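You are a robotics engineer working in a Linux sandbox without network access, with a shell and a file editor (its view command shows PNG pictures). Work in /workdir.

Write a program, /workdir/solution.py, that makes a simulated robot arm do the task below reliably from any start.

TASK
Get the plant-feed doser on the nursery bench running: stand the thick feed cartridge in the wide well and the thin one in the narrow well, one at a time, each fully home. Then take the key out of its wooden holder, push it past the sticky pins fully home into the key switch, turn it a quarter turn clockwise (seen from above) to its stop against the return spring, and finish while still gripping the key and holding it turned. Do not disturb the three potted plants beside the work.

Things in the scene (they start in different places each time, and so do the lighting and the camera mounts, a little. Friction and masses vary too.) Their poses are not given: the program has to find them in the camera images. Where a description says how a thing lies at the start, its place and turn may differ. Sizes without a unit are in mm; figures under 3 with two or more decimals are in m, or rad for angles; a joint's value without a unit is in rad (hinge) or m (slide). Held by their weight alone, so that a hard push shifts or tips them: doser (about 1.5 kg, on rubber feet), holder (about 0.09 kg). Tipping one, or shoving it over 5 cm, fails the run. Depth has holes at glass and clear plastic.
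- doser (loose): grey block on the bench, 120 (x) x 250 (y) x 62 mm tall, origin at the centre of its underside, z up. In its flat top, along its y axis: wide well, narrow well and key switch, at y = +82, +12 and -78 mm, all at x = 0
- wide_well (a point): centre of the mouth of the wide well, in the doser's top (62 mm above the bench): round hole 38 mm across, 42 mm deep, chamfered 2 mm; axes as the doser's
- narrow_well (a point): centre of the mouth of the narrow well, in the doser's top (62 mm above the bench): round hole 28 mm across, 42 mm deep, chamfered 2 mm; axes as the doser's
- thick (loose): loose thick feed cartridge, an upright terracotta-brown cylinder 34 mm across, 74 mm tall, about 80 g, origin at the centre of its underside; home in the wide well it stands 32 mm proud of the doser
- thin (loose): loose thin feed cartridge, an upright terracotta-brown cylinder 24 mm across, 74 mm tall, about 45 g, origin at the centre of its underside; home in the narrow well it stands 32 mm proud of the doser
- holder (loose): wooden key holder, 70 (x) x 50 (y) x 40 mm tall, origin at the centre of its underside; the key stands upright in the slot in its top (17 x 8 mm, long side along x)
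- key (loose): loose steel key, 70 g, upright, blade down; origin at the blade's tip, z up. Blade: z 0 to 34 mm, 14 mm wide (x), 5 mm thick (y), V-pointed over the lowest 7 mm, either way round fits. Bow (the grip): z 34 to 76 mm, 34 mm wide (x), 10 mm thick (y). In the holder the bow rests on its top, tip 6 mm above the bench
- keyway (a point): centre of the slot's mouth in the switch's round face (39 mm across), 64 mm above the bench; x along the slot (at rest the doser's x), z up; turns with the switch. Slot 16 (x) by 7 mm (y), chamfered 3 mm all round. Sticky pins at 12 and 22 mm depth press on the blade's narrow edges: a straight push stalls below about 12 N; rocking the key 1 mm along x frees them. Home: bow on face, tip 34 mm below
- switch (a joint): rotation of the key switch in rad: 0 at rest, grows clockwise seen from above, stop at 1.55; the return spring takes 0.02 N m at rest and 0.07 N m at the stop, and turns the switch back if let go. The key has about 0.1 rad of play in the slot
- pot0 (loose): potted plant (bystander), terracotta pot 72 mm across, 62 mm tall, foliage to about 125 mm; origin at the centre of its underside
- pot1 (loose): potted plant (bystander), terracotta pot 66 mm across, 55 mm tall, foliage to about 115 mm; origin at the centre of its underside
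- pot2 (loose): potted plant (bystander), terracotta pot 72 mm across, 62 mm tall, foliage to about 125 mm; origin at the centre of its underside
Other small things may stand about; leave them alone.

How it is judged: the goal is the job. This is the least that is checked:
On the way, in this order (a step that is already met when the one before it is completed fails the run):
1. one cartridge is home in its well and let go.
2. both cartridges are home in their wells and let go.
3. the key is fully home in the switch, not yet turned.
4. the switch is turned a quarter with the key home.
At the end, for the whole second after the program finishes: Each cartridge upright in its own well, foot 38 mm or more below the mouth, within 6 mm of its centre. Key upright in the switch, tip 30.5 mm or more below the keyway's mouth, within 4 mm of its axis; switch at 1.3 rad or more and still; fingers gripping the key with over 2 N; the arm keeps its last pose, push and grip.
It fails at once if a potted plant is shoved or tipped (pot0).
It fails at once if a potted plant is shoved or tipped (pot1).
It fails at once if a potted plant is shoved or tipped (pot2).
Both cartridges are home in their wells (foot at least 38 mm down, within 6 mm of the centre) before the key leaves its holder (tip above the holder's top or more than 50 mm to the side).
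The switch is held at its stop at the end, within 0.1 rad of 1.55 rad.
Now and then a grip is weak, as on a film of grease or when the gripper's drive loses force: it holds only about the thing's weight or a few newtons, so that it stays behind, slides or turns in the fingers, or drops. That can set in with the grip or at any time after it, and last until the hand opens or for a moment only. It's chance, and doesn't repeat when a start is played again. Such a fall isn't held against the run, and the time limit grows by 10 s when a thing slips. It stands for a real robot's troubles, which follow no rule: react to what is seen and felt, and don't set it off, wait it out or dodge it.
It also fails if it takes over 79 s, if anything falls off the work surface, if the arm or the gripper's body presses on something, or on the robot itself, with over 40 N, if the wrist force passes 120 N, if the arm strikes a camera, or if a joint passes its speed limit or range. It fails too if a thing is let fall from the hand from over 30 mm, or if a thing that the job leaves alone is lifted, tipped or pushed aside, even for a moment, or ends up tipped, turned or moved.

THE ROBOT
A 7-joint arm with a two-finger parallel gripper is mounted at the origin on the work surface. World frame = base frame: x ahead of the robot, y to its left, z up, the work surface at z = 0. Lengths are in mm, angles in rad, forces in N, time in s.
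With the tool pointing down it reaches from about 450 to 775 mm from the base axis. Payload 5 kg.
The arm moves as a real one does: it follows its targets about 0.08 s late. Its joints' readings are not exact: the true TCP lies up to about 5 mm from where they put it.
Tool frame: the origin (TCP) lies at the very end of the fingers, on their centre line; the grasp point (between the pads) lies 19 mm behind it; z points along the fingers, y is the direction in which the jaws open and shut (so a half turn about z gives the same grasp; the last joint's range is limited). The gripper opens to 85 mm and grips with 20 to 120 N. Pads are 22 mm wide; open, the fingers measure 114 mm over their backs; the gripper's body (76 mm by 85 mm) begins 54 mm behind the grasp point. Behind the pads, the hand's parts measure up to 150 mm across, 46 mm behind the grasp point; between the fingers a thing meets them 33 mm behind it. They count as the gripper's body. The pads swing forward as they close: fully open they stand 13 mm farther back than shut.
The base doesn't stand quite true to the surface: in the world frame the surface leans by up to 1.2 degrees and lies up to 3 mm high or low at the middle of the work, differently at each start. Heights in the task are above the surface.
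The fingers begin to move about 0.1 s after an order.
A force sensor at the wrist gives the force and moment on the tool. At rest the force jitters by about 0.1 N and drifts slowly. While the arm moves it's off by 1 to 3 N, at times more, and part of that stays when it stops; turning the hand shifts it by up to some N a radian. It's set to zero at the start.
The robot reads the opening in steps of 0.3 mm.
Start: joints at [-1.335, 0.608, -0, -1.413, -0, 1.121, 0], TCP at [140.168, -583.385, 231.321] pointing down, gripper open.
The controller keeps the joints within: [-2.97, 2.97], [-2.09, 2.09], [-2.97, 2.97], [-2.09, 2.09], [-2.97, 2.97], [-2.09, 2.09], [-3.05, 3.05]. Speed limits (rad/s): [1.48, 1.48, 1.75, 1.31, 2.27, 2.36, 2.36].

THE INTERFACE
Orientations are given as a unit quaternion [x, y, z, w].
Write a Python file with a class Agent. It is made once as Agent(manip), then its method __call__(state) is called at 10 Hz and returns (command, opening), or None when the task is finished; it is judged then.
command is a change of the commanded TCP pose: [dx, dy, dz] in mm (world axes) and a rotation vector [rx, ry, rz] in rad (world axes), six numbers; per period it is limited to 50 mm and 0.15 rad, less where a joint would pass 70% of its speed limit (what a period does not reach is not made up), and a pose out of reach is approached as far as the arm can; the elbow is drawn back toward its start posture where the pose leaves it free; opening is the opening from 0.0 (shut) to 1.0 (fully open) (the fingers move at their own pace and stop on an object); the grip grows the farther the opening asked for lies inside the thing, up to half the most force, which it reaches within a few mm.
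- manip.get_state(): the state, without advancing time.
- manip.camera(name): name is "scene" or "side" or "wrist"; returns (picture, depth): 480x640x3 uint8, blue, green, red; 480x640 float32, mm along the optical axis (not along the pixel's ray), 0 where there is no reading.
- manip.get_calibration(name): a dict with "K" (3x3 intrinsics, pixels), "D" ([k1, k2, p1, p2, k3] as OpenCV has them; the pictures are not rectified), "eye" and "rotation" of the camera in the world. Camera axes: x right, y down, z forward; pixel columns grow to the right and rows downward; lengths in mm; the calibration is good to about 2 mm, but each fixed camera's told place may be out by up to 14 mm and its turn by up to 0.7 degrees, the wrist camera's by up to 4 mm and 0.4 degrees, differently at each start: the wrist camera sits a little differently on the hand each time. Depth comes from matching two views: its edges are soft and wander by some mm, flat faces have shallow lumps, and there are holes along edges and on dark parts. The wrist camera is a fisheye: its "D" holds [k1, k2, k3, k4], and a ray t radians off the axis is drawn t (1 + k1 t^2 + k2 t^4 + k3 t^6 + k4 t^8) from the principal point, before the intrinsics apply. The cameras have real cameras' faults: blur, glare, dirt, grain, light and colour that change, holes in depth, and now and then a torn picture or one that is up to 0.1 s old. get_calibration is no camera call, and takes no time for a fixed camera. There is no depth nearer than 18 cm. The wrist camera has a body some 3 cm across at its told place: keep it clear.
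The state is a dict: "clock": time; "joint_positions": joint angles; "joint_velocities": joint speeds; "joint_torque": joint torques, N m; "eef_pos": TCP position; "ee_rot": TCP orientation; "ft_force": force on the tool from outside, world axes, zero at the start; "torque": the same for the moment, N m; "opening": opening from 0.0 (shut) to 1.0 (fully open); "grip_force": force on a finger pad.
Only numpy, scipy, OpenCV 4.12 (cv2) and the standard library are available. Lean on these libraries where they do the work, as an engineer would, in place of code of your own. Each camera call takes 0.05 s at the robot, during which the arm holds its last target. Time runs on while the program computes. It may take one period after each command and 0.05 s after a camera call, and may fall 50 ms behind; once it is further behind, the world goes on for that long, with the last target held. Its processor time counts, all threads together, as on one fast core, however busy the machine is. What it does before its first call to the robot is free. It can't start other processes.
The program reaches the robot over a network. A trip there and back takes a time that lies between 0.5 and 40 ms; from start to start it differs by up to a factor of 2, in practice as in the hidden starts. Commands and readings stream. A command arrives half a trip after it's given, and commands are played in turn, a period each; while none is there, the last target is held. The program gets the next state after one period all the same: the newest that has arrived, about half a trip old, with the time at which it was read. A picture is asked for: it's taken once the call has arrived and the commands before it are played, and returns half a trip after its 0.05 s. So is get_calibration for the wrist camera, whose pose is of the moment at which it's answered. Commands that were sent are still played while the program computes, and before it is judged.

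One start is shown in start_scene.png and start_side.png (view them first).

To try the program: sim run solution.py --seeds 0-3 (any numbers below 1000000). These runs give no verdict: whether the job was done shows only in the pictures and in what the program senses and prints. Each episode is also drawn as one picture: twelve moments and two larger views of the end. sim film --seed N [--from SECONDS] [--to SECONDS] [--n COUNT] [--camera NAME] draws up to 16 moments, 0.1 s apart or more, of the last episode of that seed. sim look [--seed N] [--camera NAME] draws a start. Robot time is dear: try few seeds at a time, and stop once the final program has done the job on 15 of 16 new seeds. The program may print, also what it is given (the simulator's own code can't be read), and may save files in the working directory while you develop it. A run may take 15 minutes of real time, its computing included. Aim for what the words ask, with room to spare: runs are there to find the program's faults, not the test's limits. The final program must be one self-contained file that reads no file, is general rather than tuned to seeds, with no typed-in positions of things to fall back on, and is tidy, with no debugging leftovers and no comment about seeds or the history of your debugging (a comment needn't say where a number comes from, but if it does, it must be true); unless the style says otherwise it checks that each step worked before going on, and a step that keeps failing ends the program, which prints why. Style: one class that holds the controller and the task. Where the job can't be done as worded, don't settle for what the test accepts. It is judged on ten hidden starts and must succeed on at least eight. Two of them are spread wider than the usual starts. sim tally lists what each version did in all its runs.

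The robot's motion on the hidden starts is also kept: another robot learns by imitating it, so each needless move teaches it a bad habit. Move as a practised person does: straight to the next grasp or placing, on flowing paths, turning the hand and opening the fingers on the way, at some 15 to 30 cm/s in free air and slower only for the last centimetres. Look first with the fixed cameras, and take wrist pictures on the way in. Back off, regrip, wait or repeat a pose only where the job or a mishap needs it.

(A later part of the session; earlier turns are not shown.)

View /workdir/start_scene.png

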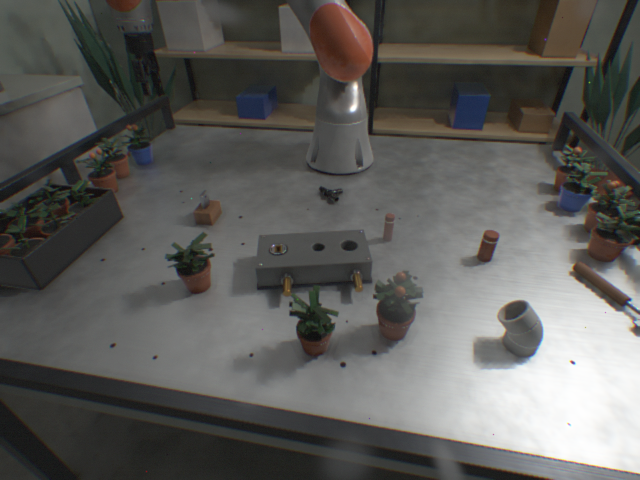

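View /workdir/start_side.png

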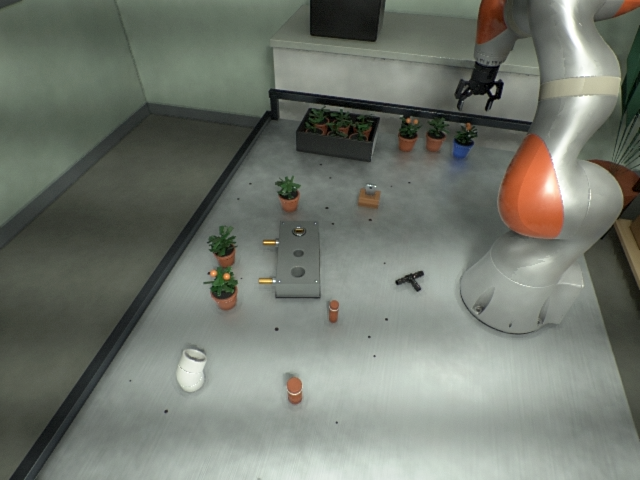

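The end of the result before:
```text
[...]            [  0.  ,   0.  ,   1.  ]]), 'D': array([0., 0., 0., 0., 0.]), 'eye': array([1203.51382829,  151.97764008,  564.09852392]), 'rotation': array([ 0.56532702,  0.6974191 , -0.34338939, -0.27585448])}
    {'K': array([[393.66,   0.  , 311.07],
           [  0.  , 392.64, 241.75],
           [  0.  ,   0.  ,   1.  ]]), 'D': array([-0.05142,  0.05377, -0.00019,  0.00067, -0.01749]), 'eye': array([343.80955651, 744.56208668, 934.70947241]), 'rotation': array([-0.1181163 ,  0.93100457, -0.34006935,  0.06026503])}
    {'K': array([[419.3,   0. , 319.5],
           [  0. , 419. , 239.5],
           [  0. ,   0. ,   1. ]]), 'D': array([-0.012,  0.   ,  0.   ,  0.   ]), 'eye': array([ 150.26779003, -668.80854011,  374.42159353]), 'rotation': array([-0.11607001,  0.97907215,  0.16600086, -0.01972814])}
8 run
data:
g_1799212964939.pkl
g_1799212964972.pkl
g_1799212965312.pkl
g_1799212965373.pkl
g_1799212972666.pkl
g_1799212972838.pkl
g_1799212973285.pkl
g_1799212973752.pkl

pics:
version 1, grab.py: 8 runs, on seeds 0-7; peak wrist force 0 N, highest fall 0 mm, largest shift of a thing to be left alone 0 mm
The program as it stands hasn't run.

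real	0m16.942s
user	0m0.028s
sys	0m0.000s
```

```bash
cd /workdir; cat > v.py <<'E'
import pickle,glob,numpy as np,cv2
from scipy.spatial.transform import Rotation as R
eyes=[1216.88,1231.96,1231.36,1223.64,1238.80,1227.02,1228.58,1203.51]
import os
for f in glob.glob('data/g_*.pkl'):
    d=pickle.load(open(f,'rb')); i=int(np.argmin(abs(np.array(eyes)-d['scene_cal']['eye'][0]))); os.rename(f,'data/s%d.pkl'%i)
D=[pickle.load(open('data/s%d.pkl'%i,'rb')) for i in range(8)]
for n in ['scene','side']:
    im=[d[n][0][0] for d in D]
    cv2.imwrite('pics/%s.png'%n,np.vstack([np.hstack(im[i:i+3]) for i in (0,3)]+[np.hstack(im[6:8]+[D[0]['wrist'][0][0]])]))
d=D[0]
cv2.imwrite('pics/depth.png',np.hstack([cv2.applyColorMap(np.clip((d[n][0][1]-lo)/(hi-lo)*255,0,255).astype('u1'),cv2.COLORMAP_TURBO) for n,lo,hi in [('scene',500,1500),('side',700,1700),('wrist',100,600)]]))
E
python3 v.py
```

View /workdir/pics/scene.png

View /workdir/pics/side.png

View /workdir/pics/depth.png

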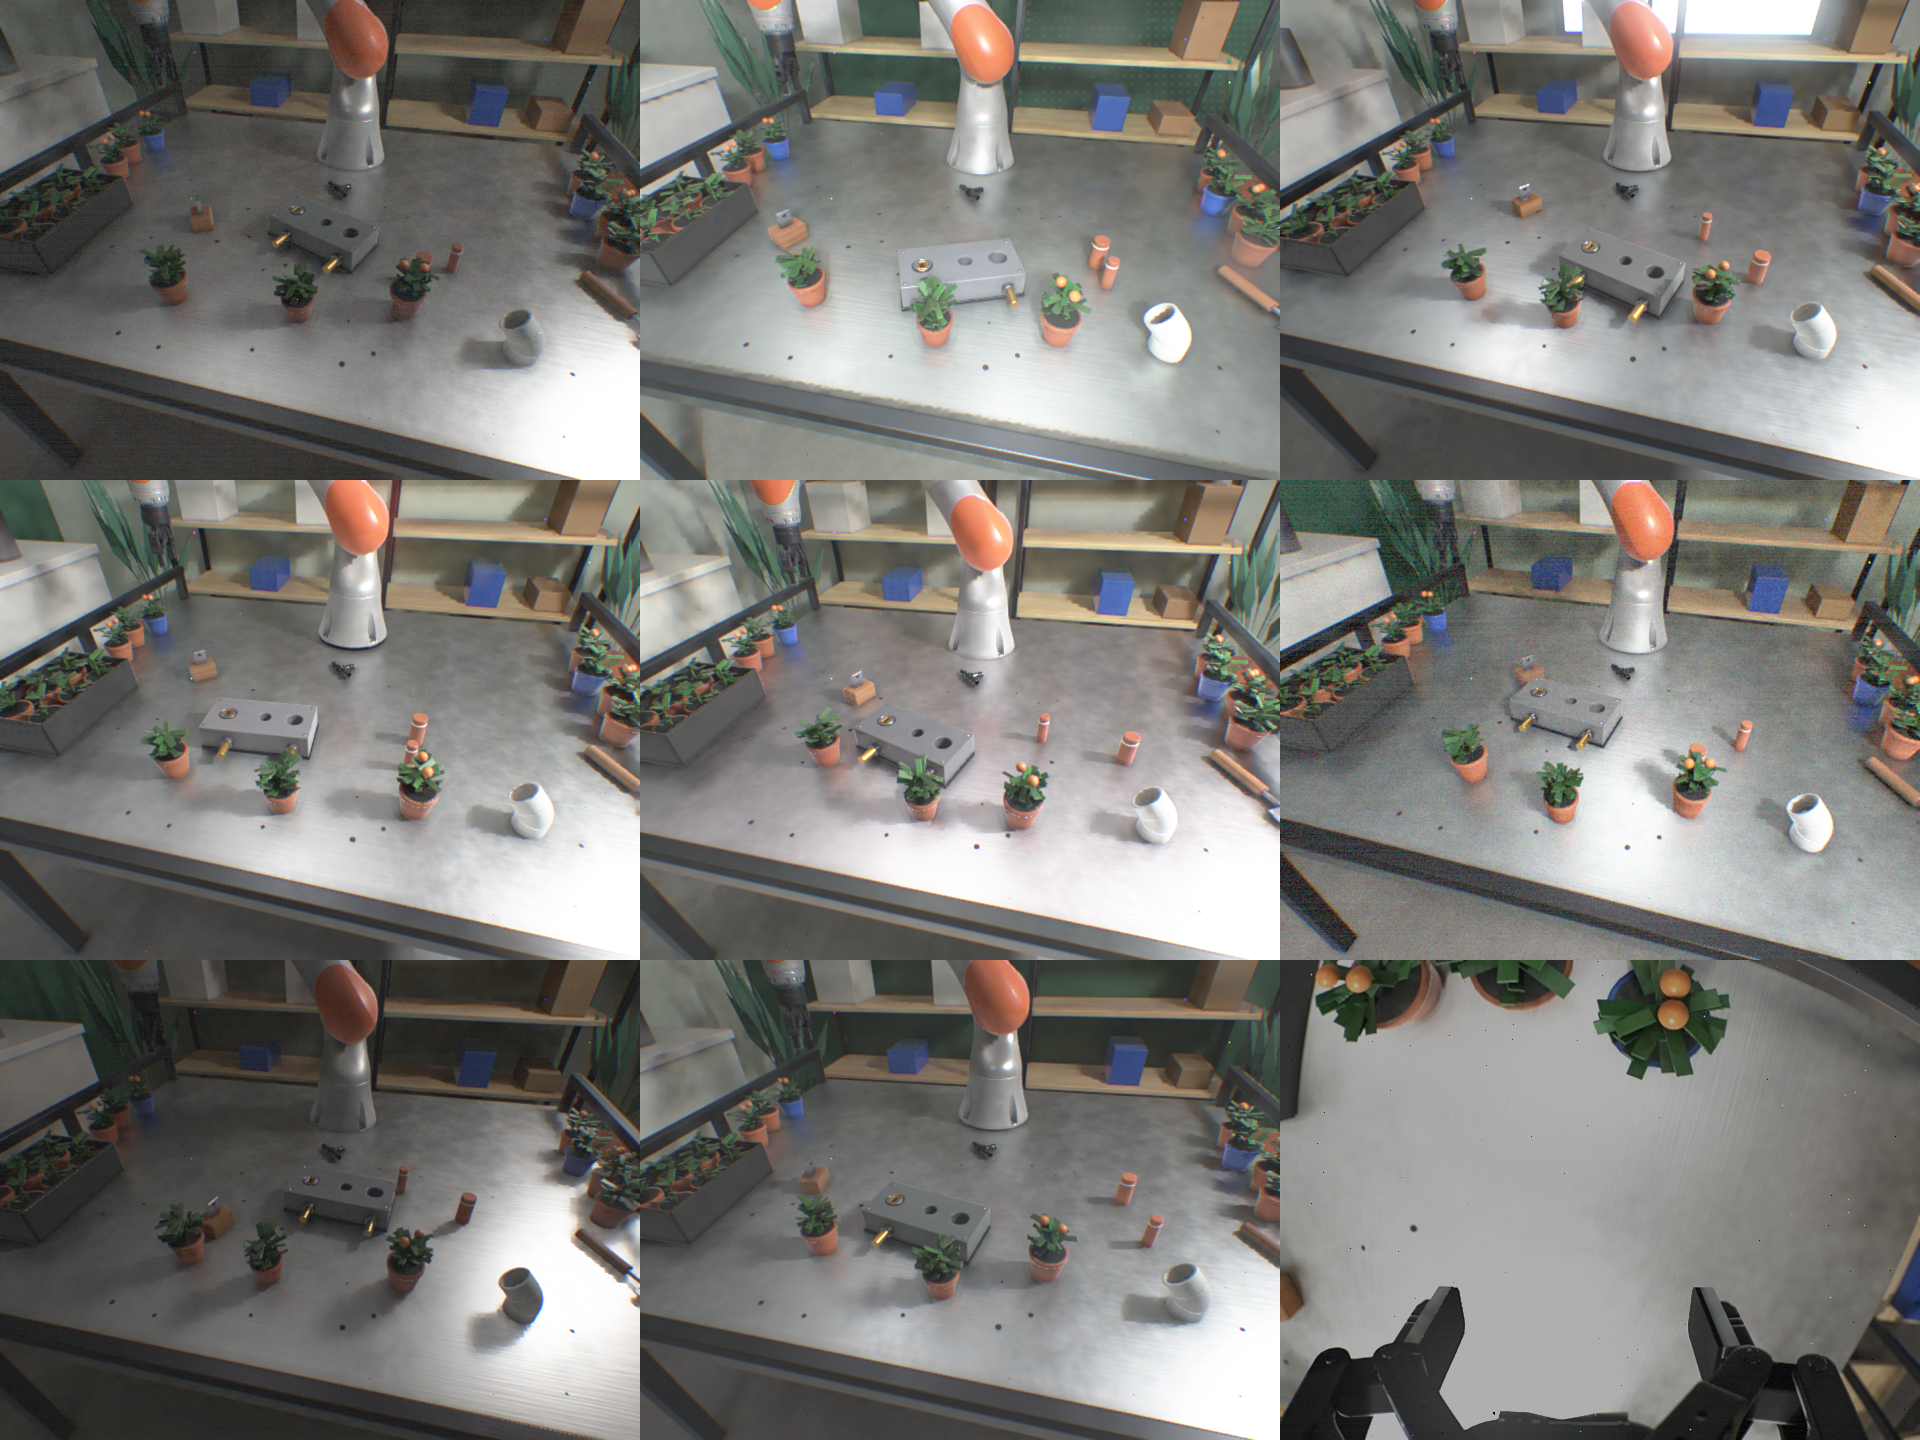

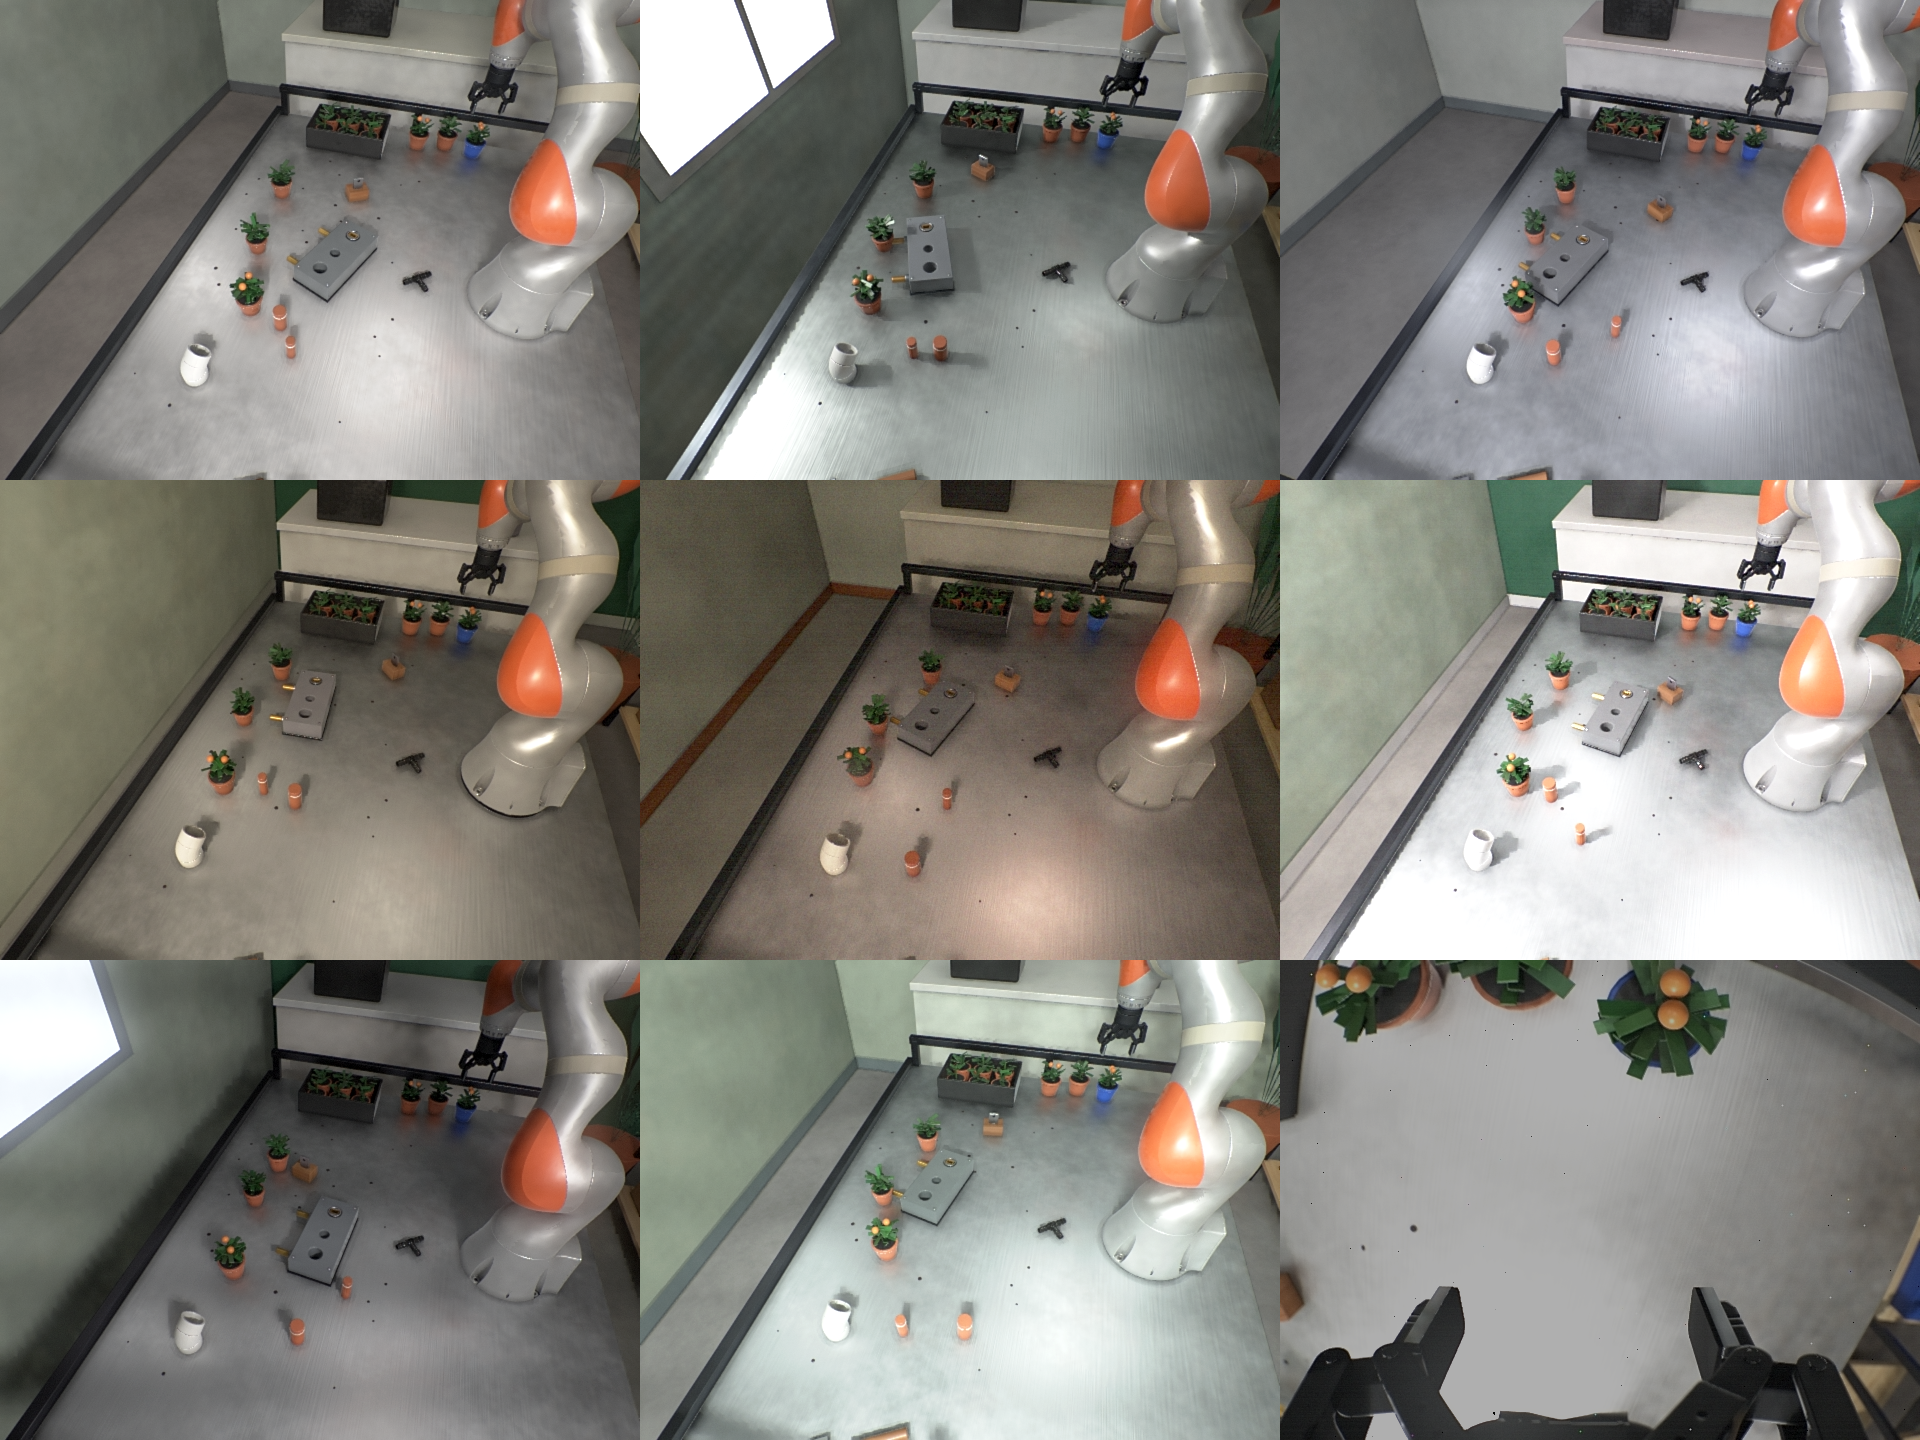

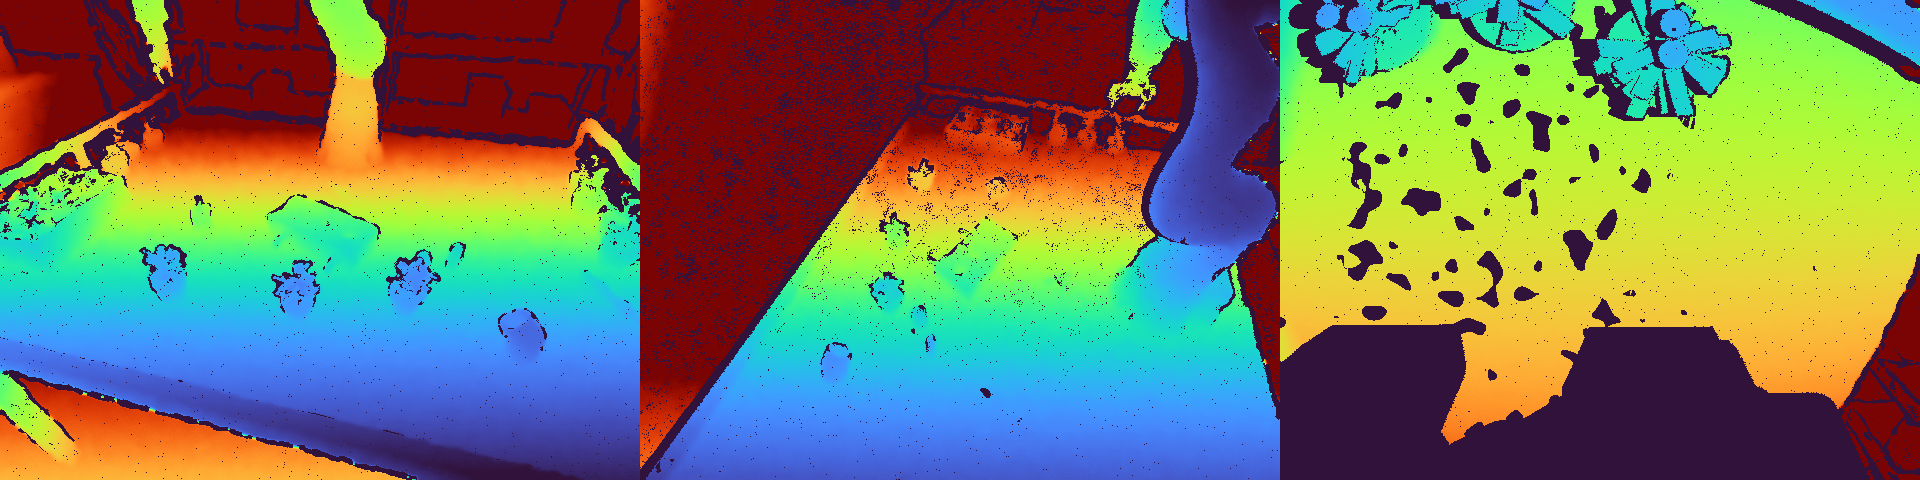

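```bash
cd /workdir; cat > v2.py <<'E'
import pickle,glob,numpy as np,cv2
from scipy.spatial.transform import Rotation as R
D=[pickle.load(open('data/s%d.pkl'%i,'rb')) for i in range(8)]
def cloud(dep,c):
    u,v=np.meshgrid(np.arange(640.),np.arange(480.))
    n=cv2.undistortPoints(np.stack([u,v],-1).reshape(-1,1,2),c['K'],c['D']).reshape(480,640,2)
    p=np.dstack([n,np.ones((480,640))])*dep[...,None]
    return p@R.from_quat(c['rotation']).as_matrix().T+c['eye']
rows=[]
for i,d in enumerate(D):
    row=[]
    for n in ['scene','side']:
        im,dep=d[n][0]
        P=cloud(dep,d[n+'_cal']); ok=(dep>0)&(P[...,0]>250)&(P[...,0]<900)&(abs(P[...,1])<520)
        Q=P[ok]; m=abs(Q[:,2])<30
        for t in (15,8,5,4):
            A=np.c_[Q[:,0]-600,Q[:,1],np.ones(len(Q))]
            w=np.linalg.lstsq(A[m],Q[m,2],rcond=None)[0]; h=Q[:,2]-A@w; m=abs(h)<t
        print(i,n,np.degrees(w[:2]).round(2),w[2].round(1),h[m].std().round(2), 'temporal',np.median(abs(d[n][1][1]-dep)[ok]))
        H=np.zeros((330,520)); C=np.zeros((330,520,3),'u1')
        o=np.argsort(h); r=((Q[o,0]-250)/2).astype(int); c=((Q[o,1]+520)/2).astype(int)
        H[r,c]=h[o]+10; C[r,c]=im[ok][o]
        row+= [cv2.applyColorMap(np.clip(H*1.9,0,255).astype('u1'),cv2.COLORMAP_TURBO),C]
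    rows.append(np.hstack(row))
cv2.imwrite('pics/h.png',np.vstack(rows[:4]))
E
python3 v2.py
```

View /workdir/pics/h.png

```text
0 scene [-0.5   1.13] 15.2 1.68 temporal 1.8862305
0 side [-0.69  0.9 ] -20.2 2.03 temporal 2.71167
1 scene [-0.86  0.3 ] -9.2 1.67 temporal 1.8721008
1 side [-1.27 -0.27] -7.8 2.03 temporal 2.7420654
2 scene [0.19 1.42] -10.1 1.72 temporal 1.9847717
2 side [0.69 1.08] -7.7 2.03 temporal 2.8269043
3 scene [1.3  0.09] -5.8 1.72 temporal 1.9136353
3 side [ 1.31 -0.35] 6.6 2.0 temporal 2.7192383
4 scene [-1.06 -0.16] 10.9 1.69 temporal 1.9138184
4 side [-1.05  0.08] -9.6 2.03 temporal 2.7493896
5 scene [-0.33  0.7 ] 3.9 1.69 temporal 1.9143677
5 side [0.08 1.34] -9.5 2.02 temporal 2.7716675
6 scene [-0.6   0.29] 5.2 1.7 temporal 1.8997192
6 side [-0.37  0.14] 4.7 2.03 temporal 2.628296
7 scene [0.11 1.13] 4.3 1.63 temporal 1.7849731
7 side [0.46 0.92] 7.5 2.04 temporal 2.718872
```

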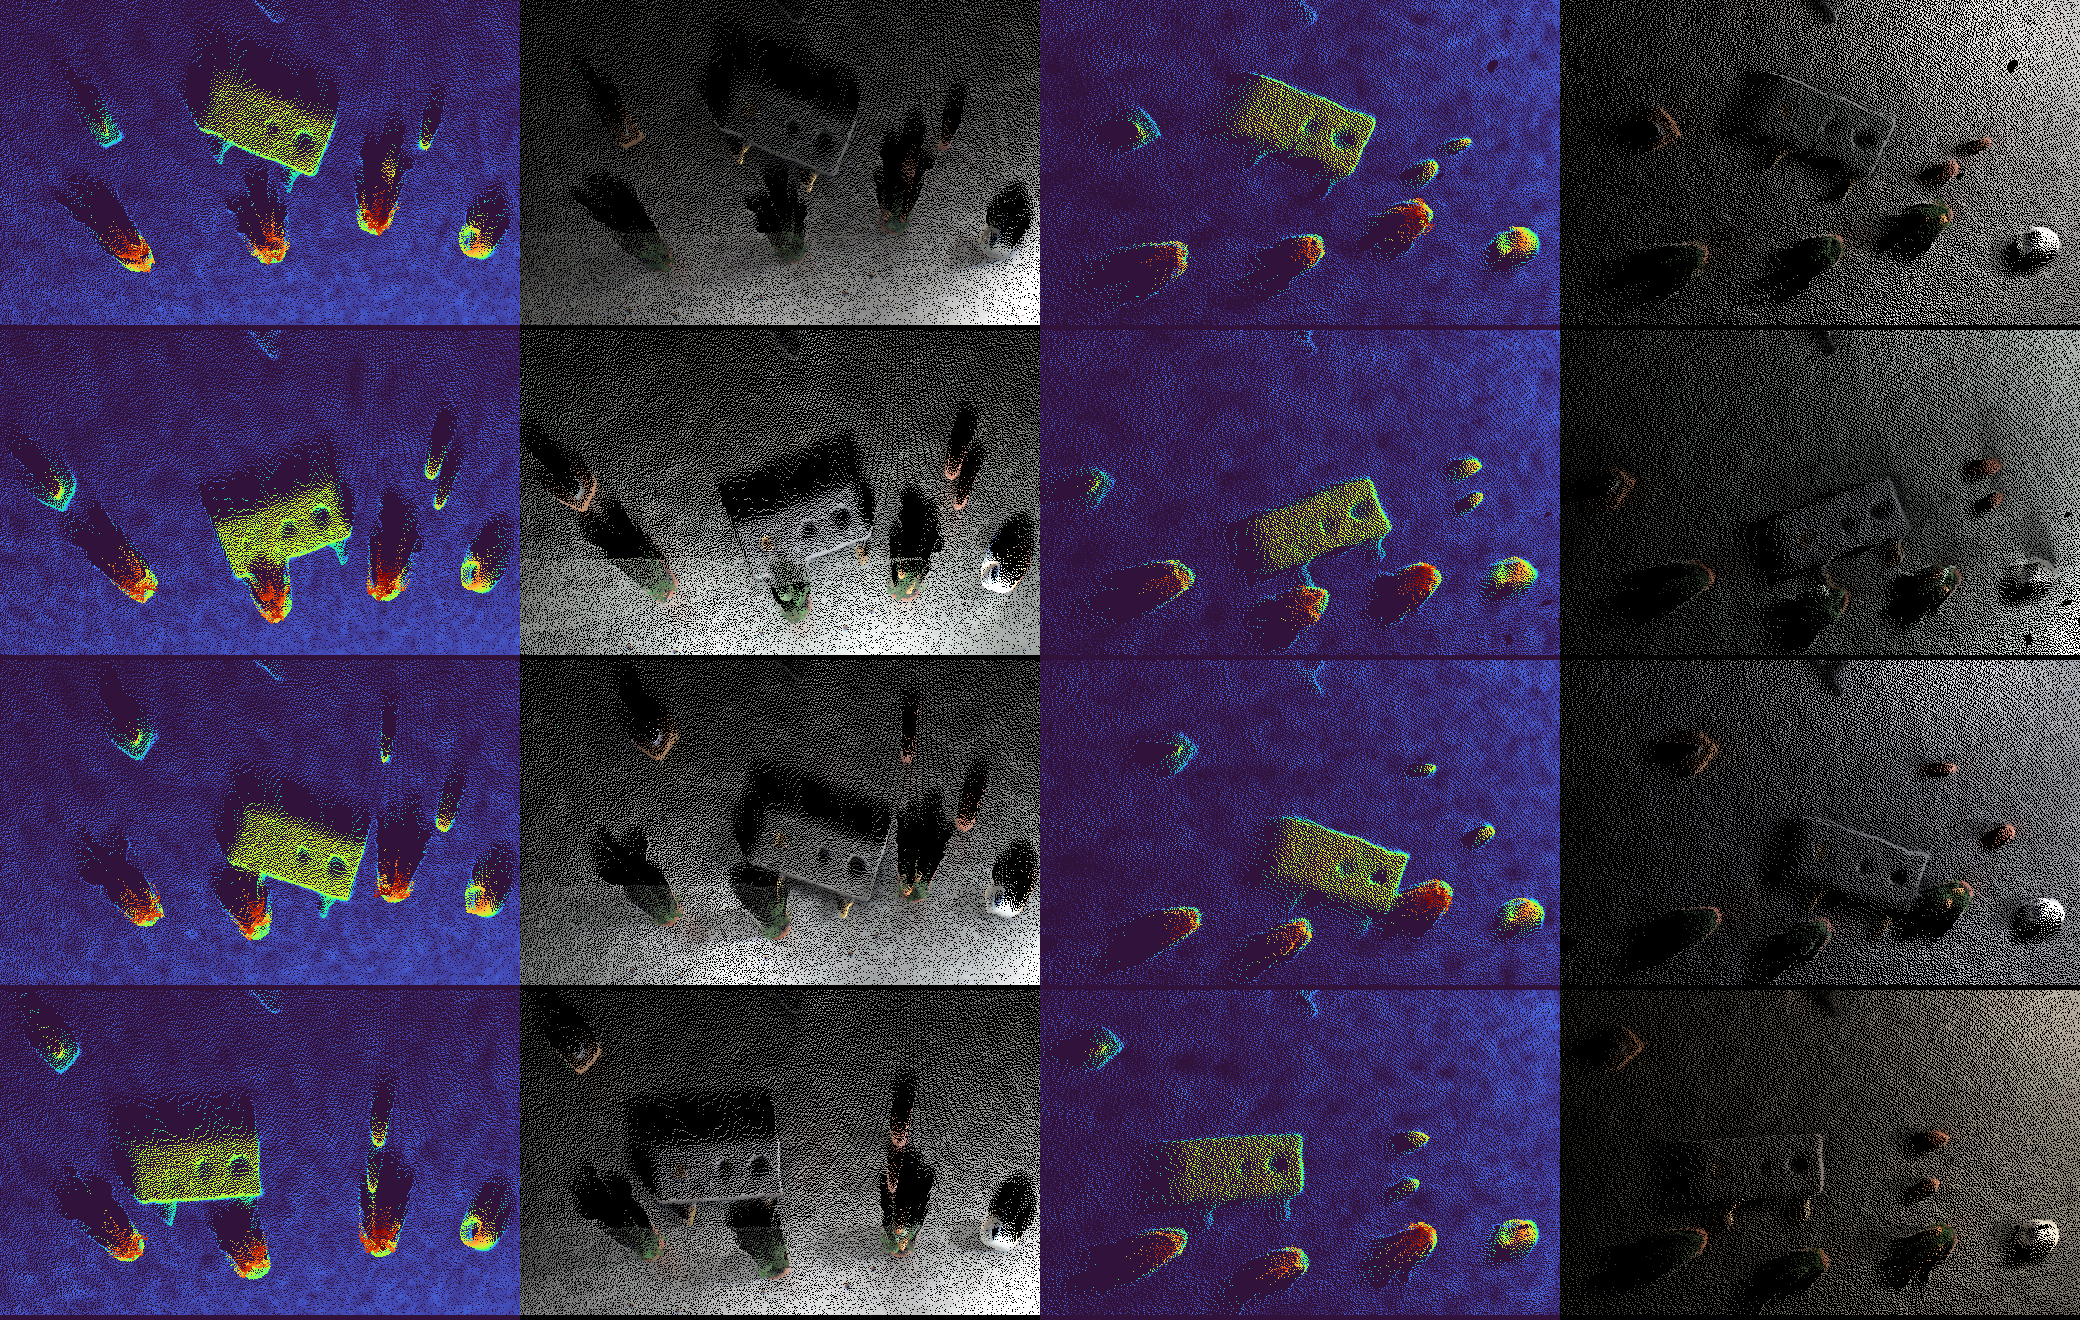

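```bash
cd /workdir; cat > survey.py <<'E'
import numpy as np, pickle, time
from scipy.spatial.transform import Rotation as R
def down(y): return R.from_euler('z',y)*R.from_euler('x',np.pi)
class Agent:
    def __init__(s, m):
        s.m=m; s.g=None; s.log=[]; s.pics=[]; s.op=1.
    def __call__(s, st):
        s.st=st; s.log.append(st)
        if s.g is None:
            s.p=st['eef_pos'].copy(); s.r=R.from_quat(st['ee_rot']); s.g=s.run()
        c=next(s.g,None)
        if c is None: pickle.dump((s.log,s.pics),open('data/survey.pkl','wb'))
        else: st['cmd']=s.p.copy()
        return c
    def snap(s,tag):
        a=s.m.get_state(); im,d=s.m.camera('wrist'); b=s.m.get_state(); c=s.m.get_calibration('wrist'); e=s.m.get_state()
        s.pics.append(dict(tag=tag,im=im,d=d,a=a,b=b,cal=c,e=e))
        print(tag,a['clock'],b['clock'],e['clock'],b['eef_pos'].round(1),b['ft_force'].round(1))
    def go(s,p,yaw,n,snap=0):
        p0=s.p.copy(); r0=s.r; dr=(down(yaw)*r0.inv()).as_rotvec()
        for i in range(1,n+1):
            u=i/n; u=u*u*(3-2*u)
            q=p0+(np.array(p)-p0)*u; r=R.from_rotvec(dr*u)*r0
            c=np.r_[q-s.p,(r*s.r.inv()).as_rotvec()]; s.p=q; s.r=r
            yield c,s.op
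            if snap and i%snap==0: s.snap('mov')
    def stay(s,tag,n=4):
        for i in range(n): yield np.zeros(6),s.op
        s.snap(tag)
    def run(s):
        s.snap('start')
        yield from s.go([500,-310,230],-.5,22)
        yield from s.stay('holder')
        yield from s.go([500,-310,130],-.5,8)
        yield from s.stay('holder')
        yield from s.go([500,-200,200],-.3,10)
        yield from s.go([500,40,200],0,14,3)
        yield from s.stay('doser')
        yield from s.go([470,-30,120],-.3,8)
        yield from s.stay('switch')
        s.op=.6
        yield from s.go([510,110,125],-.3,10)
        yield from s.stay('wells')
        yield from s.go([530,330,200],.5,14)
        yield from s.stay('cart')
        s.op=0
        yield from s.go([530,330,125],.5,8)
        yield from s.stay('cart',8)
E
sim run survey.py --seeds 0; cat > v3.py <<'E'
import pickle,numpy as np,cv2
log,pics=pickle.load(open('data/survey.pkl','rb'))
im=[p['im'] for p in pics]
cv2.imwrite('pics/w.png',np.vstack([np.hstack(im[i:i+3]) for i in (0,3,6,9)]))
for s in log[:50]: print(round(s['clock'],3),s['eef_pos'].round(1),s['cmd'].round(1),s['ft_force'].round(2),s['torque'].round(3))
E
python3 v3.py
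```

View /workdir/pics/w.png

```text
seed 0: ran (15.17 s)
  peaks (forces smoothed over 0.04 s; joint_speed as a share of its limit): {'wrist_N': 4.95, 'joint_speed': 0.35}
  printed:
    start 0.0 0.0667 0.0917 [ 140.2 -583.4  231.3] [ 0.   0.1 -0.1]
    holder 2.6917 2.7667 2.7917 [ 500. -310.  230.] [-2.7 -0.5 -0.2]
    holder 3.9917 4.0667 4.1 [ 500. -310.  130.] [-2.7 -0.5  0.2]
    mov 5.4 5.4833 5.5083 [ 500.1 -174.8  200. ] [-3.4  2.3  0. ]
    mov 5.8083 5.8917 5.9167 [ 500.2 -110.7  200. ] [-3.4  4.2  0.5]
    mov 6.2167 6.3 6.325 [500.2 -35.1 200.1] [-4.3  4.1  0.1]
    mov 6.625 6.7 6.725 [500.1  22.7 200. ] [-2.8  2.2  0.4]
    doser 7.325 7.4 7.425 [500.  40. 200.] [-3.7 -2.  -0. ]
    switch 8.625 8.7 8.7333 [470. -30. 120.] [-3.1 -1.   0.1]
    wells 10.1333 10.2167 10.2417 [510. 110. 125.] [-3.2 -1.2  0.1]
    cart 12.0417 12.125 12.15 [530. 330. 200.] [-3.8 -3.7 -0. ]
    cart 13.75 13.8333 13.8583 [530. 330. 125.] [-4.1 -3.5  0.1]
seed 0 drawn, picture: /workdir/pics/film_9_0.png
1 run
0.0 [ 140.2 -583.4  231.3] [ 142.3 -581.7  231.3] [0. 0. 0.] [-0.003 -0.002 -0.005]
0.192 [ 140.6 -583.1  231.3] [ 148.6 -577.   231.3] [-0.55 -0.11  0.03] [-0.013  0.04   0.005]
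0.292 [ 143.  -581.2  231.3] [ 158.4 -569.5  231.3] [-0.89 -0.95 -0.24] [-0.041  0.062  0.004]
0.392 [ 149.3 -576.5  231.3] [ 171.5 -559.6  231.2] [-1.72 -0.7   0.45] [-0.039  0.046 -0.001]
0.492 [ 159.2 -569.   231.2] [ 187.5 -547.4  231.1] [-0.83 -0.27  0.16] [-0.029  0.043  0.009]
0.592 [ 172.4 -559.   231.2] [ 205.9 -533.5  231.1] [-1.95 -0.2  -0.6 ] [-0.033  0.045  0.009]
0.692 [ 188.4 -546.9  231.1] [ 226.3 -518.   231. ] [-1.78 -0.02 -0.08] [-0.024  0.06  -0.011]
0.792 [ 206.8 -533.   231.1] [ 248.3 -501.2  230.9] [-1.58  0.08 -0.58] [-0.02   0.043 -0.008]
0.892 [ 227.2 -517.5  231. ] [ 271.6 -483.6  230.8] [-1.53 -0.81 -0.82] [-0.006  0.04  -0.012]
0.992 [ 249.3 -500.8  230.9] [ 295.6 -465.3  230.8] [-1.36  0.17 -0.41] [ 0.003  0.052 -0.004]
1.092 [ 272.5 -483.2  230.9] [ 320.1 -446.7  230.7] [-1.5  -0.01  0.  ] [-0.006  0.056  0.01 ]
1.192 [ 296.5 -464.9  230.8] [ 344.6 -428.1  230.6] [-1.18 -0.16 -0.18] [0.001 0.045 0.007]
1.292 [ 321.  -446.4  230.7] [ 368.6 -409.8  230.5] [-2.32 -0.36 -0.13] [ 0.008  0.062 -0.001]
1.392 [ 345.3 -427.8  230.6] [ 391.9 -392.2  230.4] [-1.63  0.73 -0.28] [0.006 0.054 0.007]
1.492 [ 369.3 -409.6  230.5] [ 413.9 -375.4  230.3] [-1.33  0.58  0.09] [0.011 0.039 0.009]
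1.592 [ 392.5 -392.   230.4] [ 434.3 -359.9  230.2] [-2.04  0.75  0.37] [0.003 0.067 0.006]
1.692 [ 414.4 -375.3  230.3] [ 452.7 -345.9  230.2] [-1.78 -0.25 -0.47] [0.005 0.054 0.021]
1.792 [ 434.7 -359.9  230.3] [ 468.6 -333.8  230.1] [-2.59  0.41 -0.4 ] [0.02  0.058 0.006]
1.892 [ 452.9 -345.9  230.2] [ 481.8 -323.9  230.1] [-1.09  0.15  0.15] [0.008 0.056 0.001]
1.992 [ 468.7 -333.9  230.1] [ 491.6 -316.4  230. ] [-1.73  0.4   0.04] [0.005 0.053 0.022]
2.092 [ 481.7 -324.   230.1] [ 497.8 -311.6  230. ] [-1.83  0.16 -0.16] [0.023 0.049 0.003]
2.192 [ 491.3 -316.6  230. ] [ 500. -310.  230.] [-2.24  0.12 -0.17] [0.016 0.046 0.008]
2.292 [ 497.4 -311.9  230. ] [ 500. -310.  230.] [-1.72  0.51  0.03] [0.022 0.047 0.026]
2.392 [ 499.7 -310.1  230. ] [ 500. -310.  230.] [-2.26 -0.32 -0.43] [0.    0.066 0.029]
2.492 [ 500. -310.  230.] [ 500. -310.  230.] [-2.79 -0.71 -0.25] [-0.018  0.091  0.012]
2.592 [ 500. -310.  230.] [ 500. -310.  230.] [-2.77 -0.6  -0.28] [-0.011  0.089 -0.002]
2.692 [ 500. -310.  230.] [ 500.  -310.   225.7] [-2.72 -0.57 -0.23] [-0.011  0.101  0.016]
2.892 [ 500.1 -310.   229.3] [ 500.  -310.   214.4] [-2.67 -0.96  0.96] [-0.018  0.082  0.006]
2.992 [ 500.1 -310.1  224.5] [ 500.  -310.   198.4] [-2.76 -1.04  1.59] [-0.012  0.084  0.008]
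3.092 [ 500.2 -310.1  213.3] [ 500. -310.  180.] [-2.49  0.27  1.42] [-0.025  0.083  0.017]
3.192 [ 500.2 -310.1  197.5] [ 500.  -310.   161.6] [-2.72 -1.03  0.82] [-0.025  0.089  0.015]
3.292 [ 500.1 -310.1  179.5] [ 500.  -310.   145.6] [-2.55 -0.65 -0.13] [-0.013  0.081  0.014]
3.392 [ 500.1 -310.   161.5] [ 500.  -310.   134.3] [-3.07 -0.77 -0.28] [-0.02   0.091  0.014]
3.492 [ 500.  -310.   145.9] [ 500. -310.  130.] [-2.66 -0.09 -1.37] [-0.014  0.095  0.012]
3.592 [ 499.9 -309.9  135.1] [ 500. -310.  130.] [-2.98 -0.24 -1.67] [-0.016  0.074  0.012]
3.692 [ 499.9 -309.9  130.5] [ 500. -310.  130.] [-2.75 -0.63 -1.06] [-0.006  0.085  0.009]
3.792 [ 499.9 -310.   130. ] [ 500. -310.  130.] [-2.65 -0.55 -0.03] [-0.019  0.088  0.022]
3.892 [ 500. -310.  130.] [ 500. -310.  130.] [-2.7  -0.49 -0.11] [-0.019  0.087  0.014]
3.992 [ 500. -310.  130.] [ 500.  -306.9  132. ] [-2.63 -0.4  -0.07] [-0.016  0.089  0.018]
4.2 [ 499.9 -309.5  130.3] [ 500.  -298.6  137.3] [-2.63 -1.36 -0.29] [-0.065  0.104  0.02 ]
4.3 [ 499.9 -305.9  132.5] [ 500.  -286.2  145.1] [-2.58 -1.94 -0.62] [-0.08   0.083  0.018]
4.4 [ 499.9 -297.7  137.8] [ 500.  -271.3  154.6] [-3.34 -1.34 -0.6 ] [-0.075  0.094 -0.   ]
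4.5 [ 500.  -285.5  145.6] [ 500. -255.  165.] [-2.73 -1.27 -0.85] [-0.065  0.094  0.013]
4.6 [ 500.1 -270.6  155.1] [ 500.  -238.7  175.4] [-2.47 -0.75 -0.32] [-0.032  0.097  0.006]
4.7 [ 500.1 -254.5  165.3] [ 500.  -223.8  184.9] [-3.19 -1.56  0.07] [-0.026  0.108  0.011]
4.8 [ 500.1 -238.4  175.6] [ 500.  -211.4  192.7] [-3.26 -0.93 -0.34] [-0.014  0.1    0.025]
4.9 [ 500.1 -223.7  184.9] [ 500.  -203.1  198. ] [-2.68 -0.76  0.56] [-0.009  0.106  0.037]
5.0 [ 500.1 -211.7  192.6] [ 500. -200.  200.] [-2.67 -0.48  0.59] [0.009 0.086 0.022]
5.1 [ 500.2 -203.7  197.7] [ 500.  -196.5  200. ] [-3.59  0.24  0.15] [0.044 0.111 0.025]
5.2 [ 500.1 -199.9  199.8] [ 500.  -186.7  200. ] [-3.25 -1.51  0.18] [-0.04   0.109  0.012]
```

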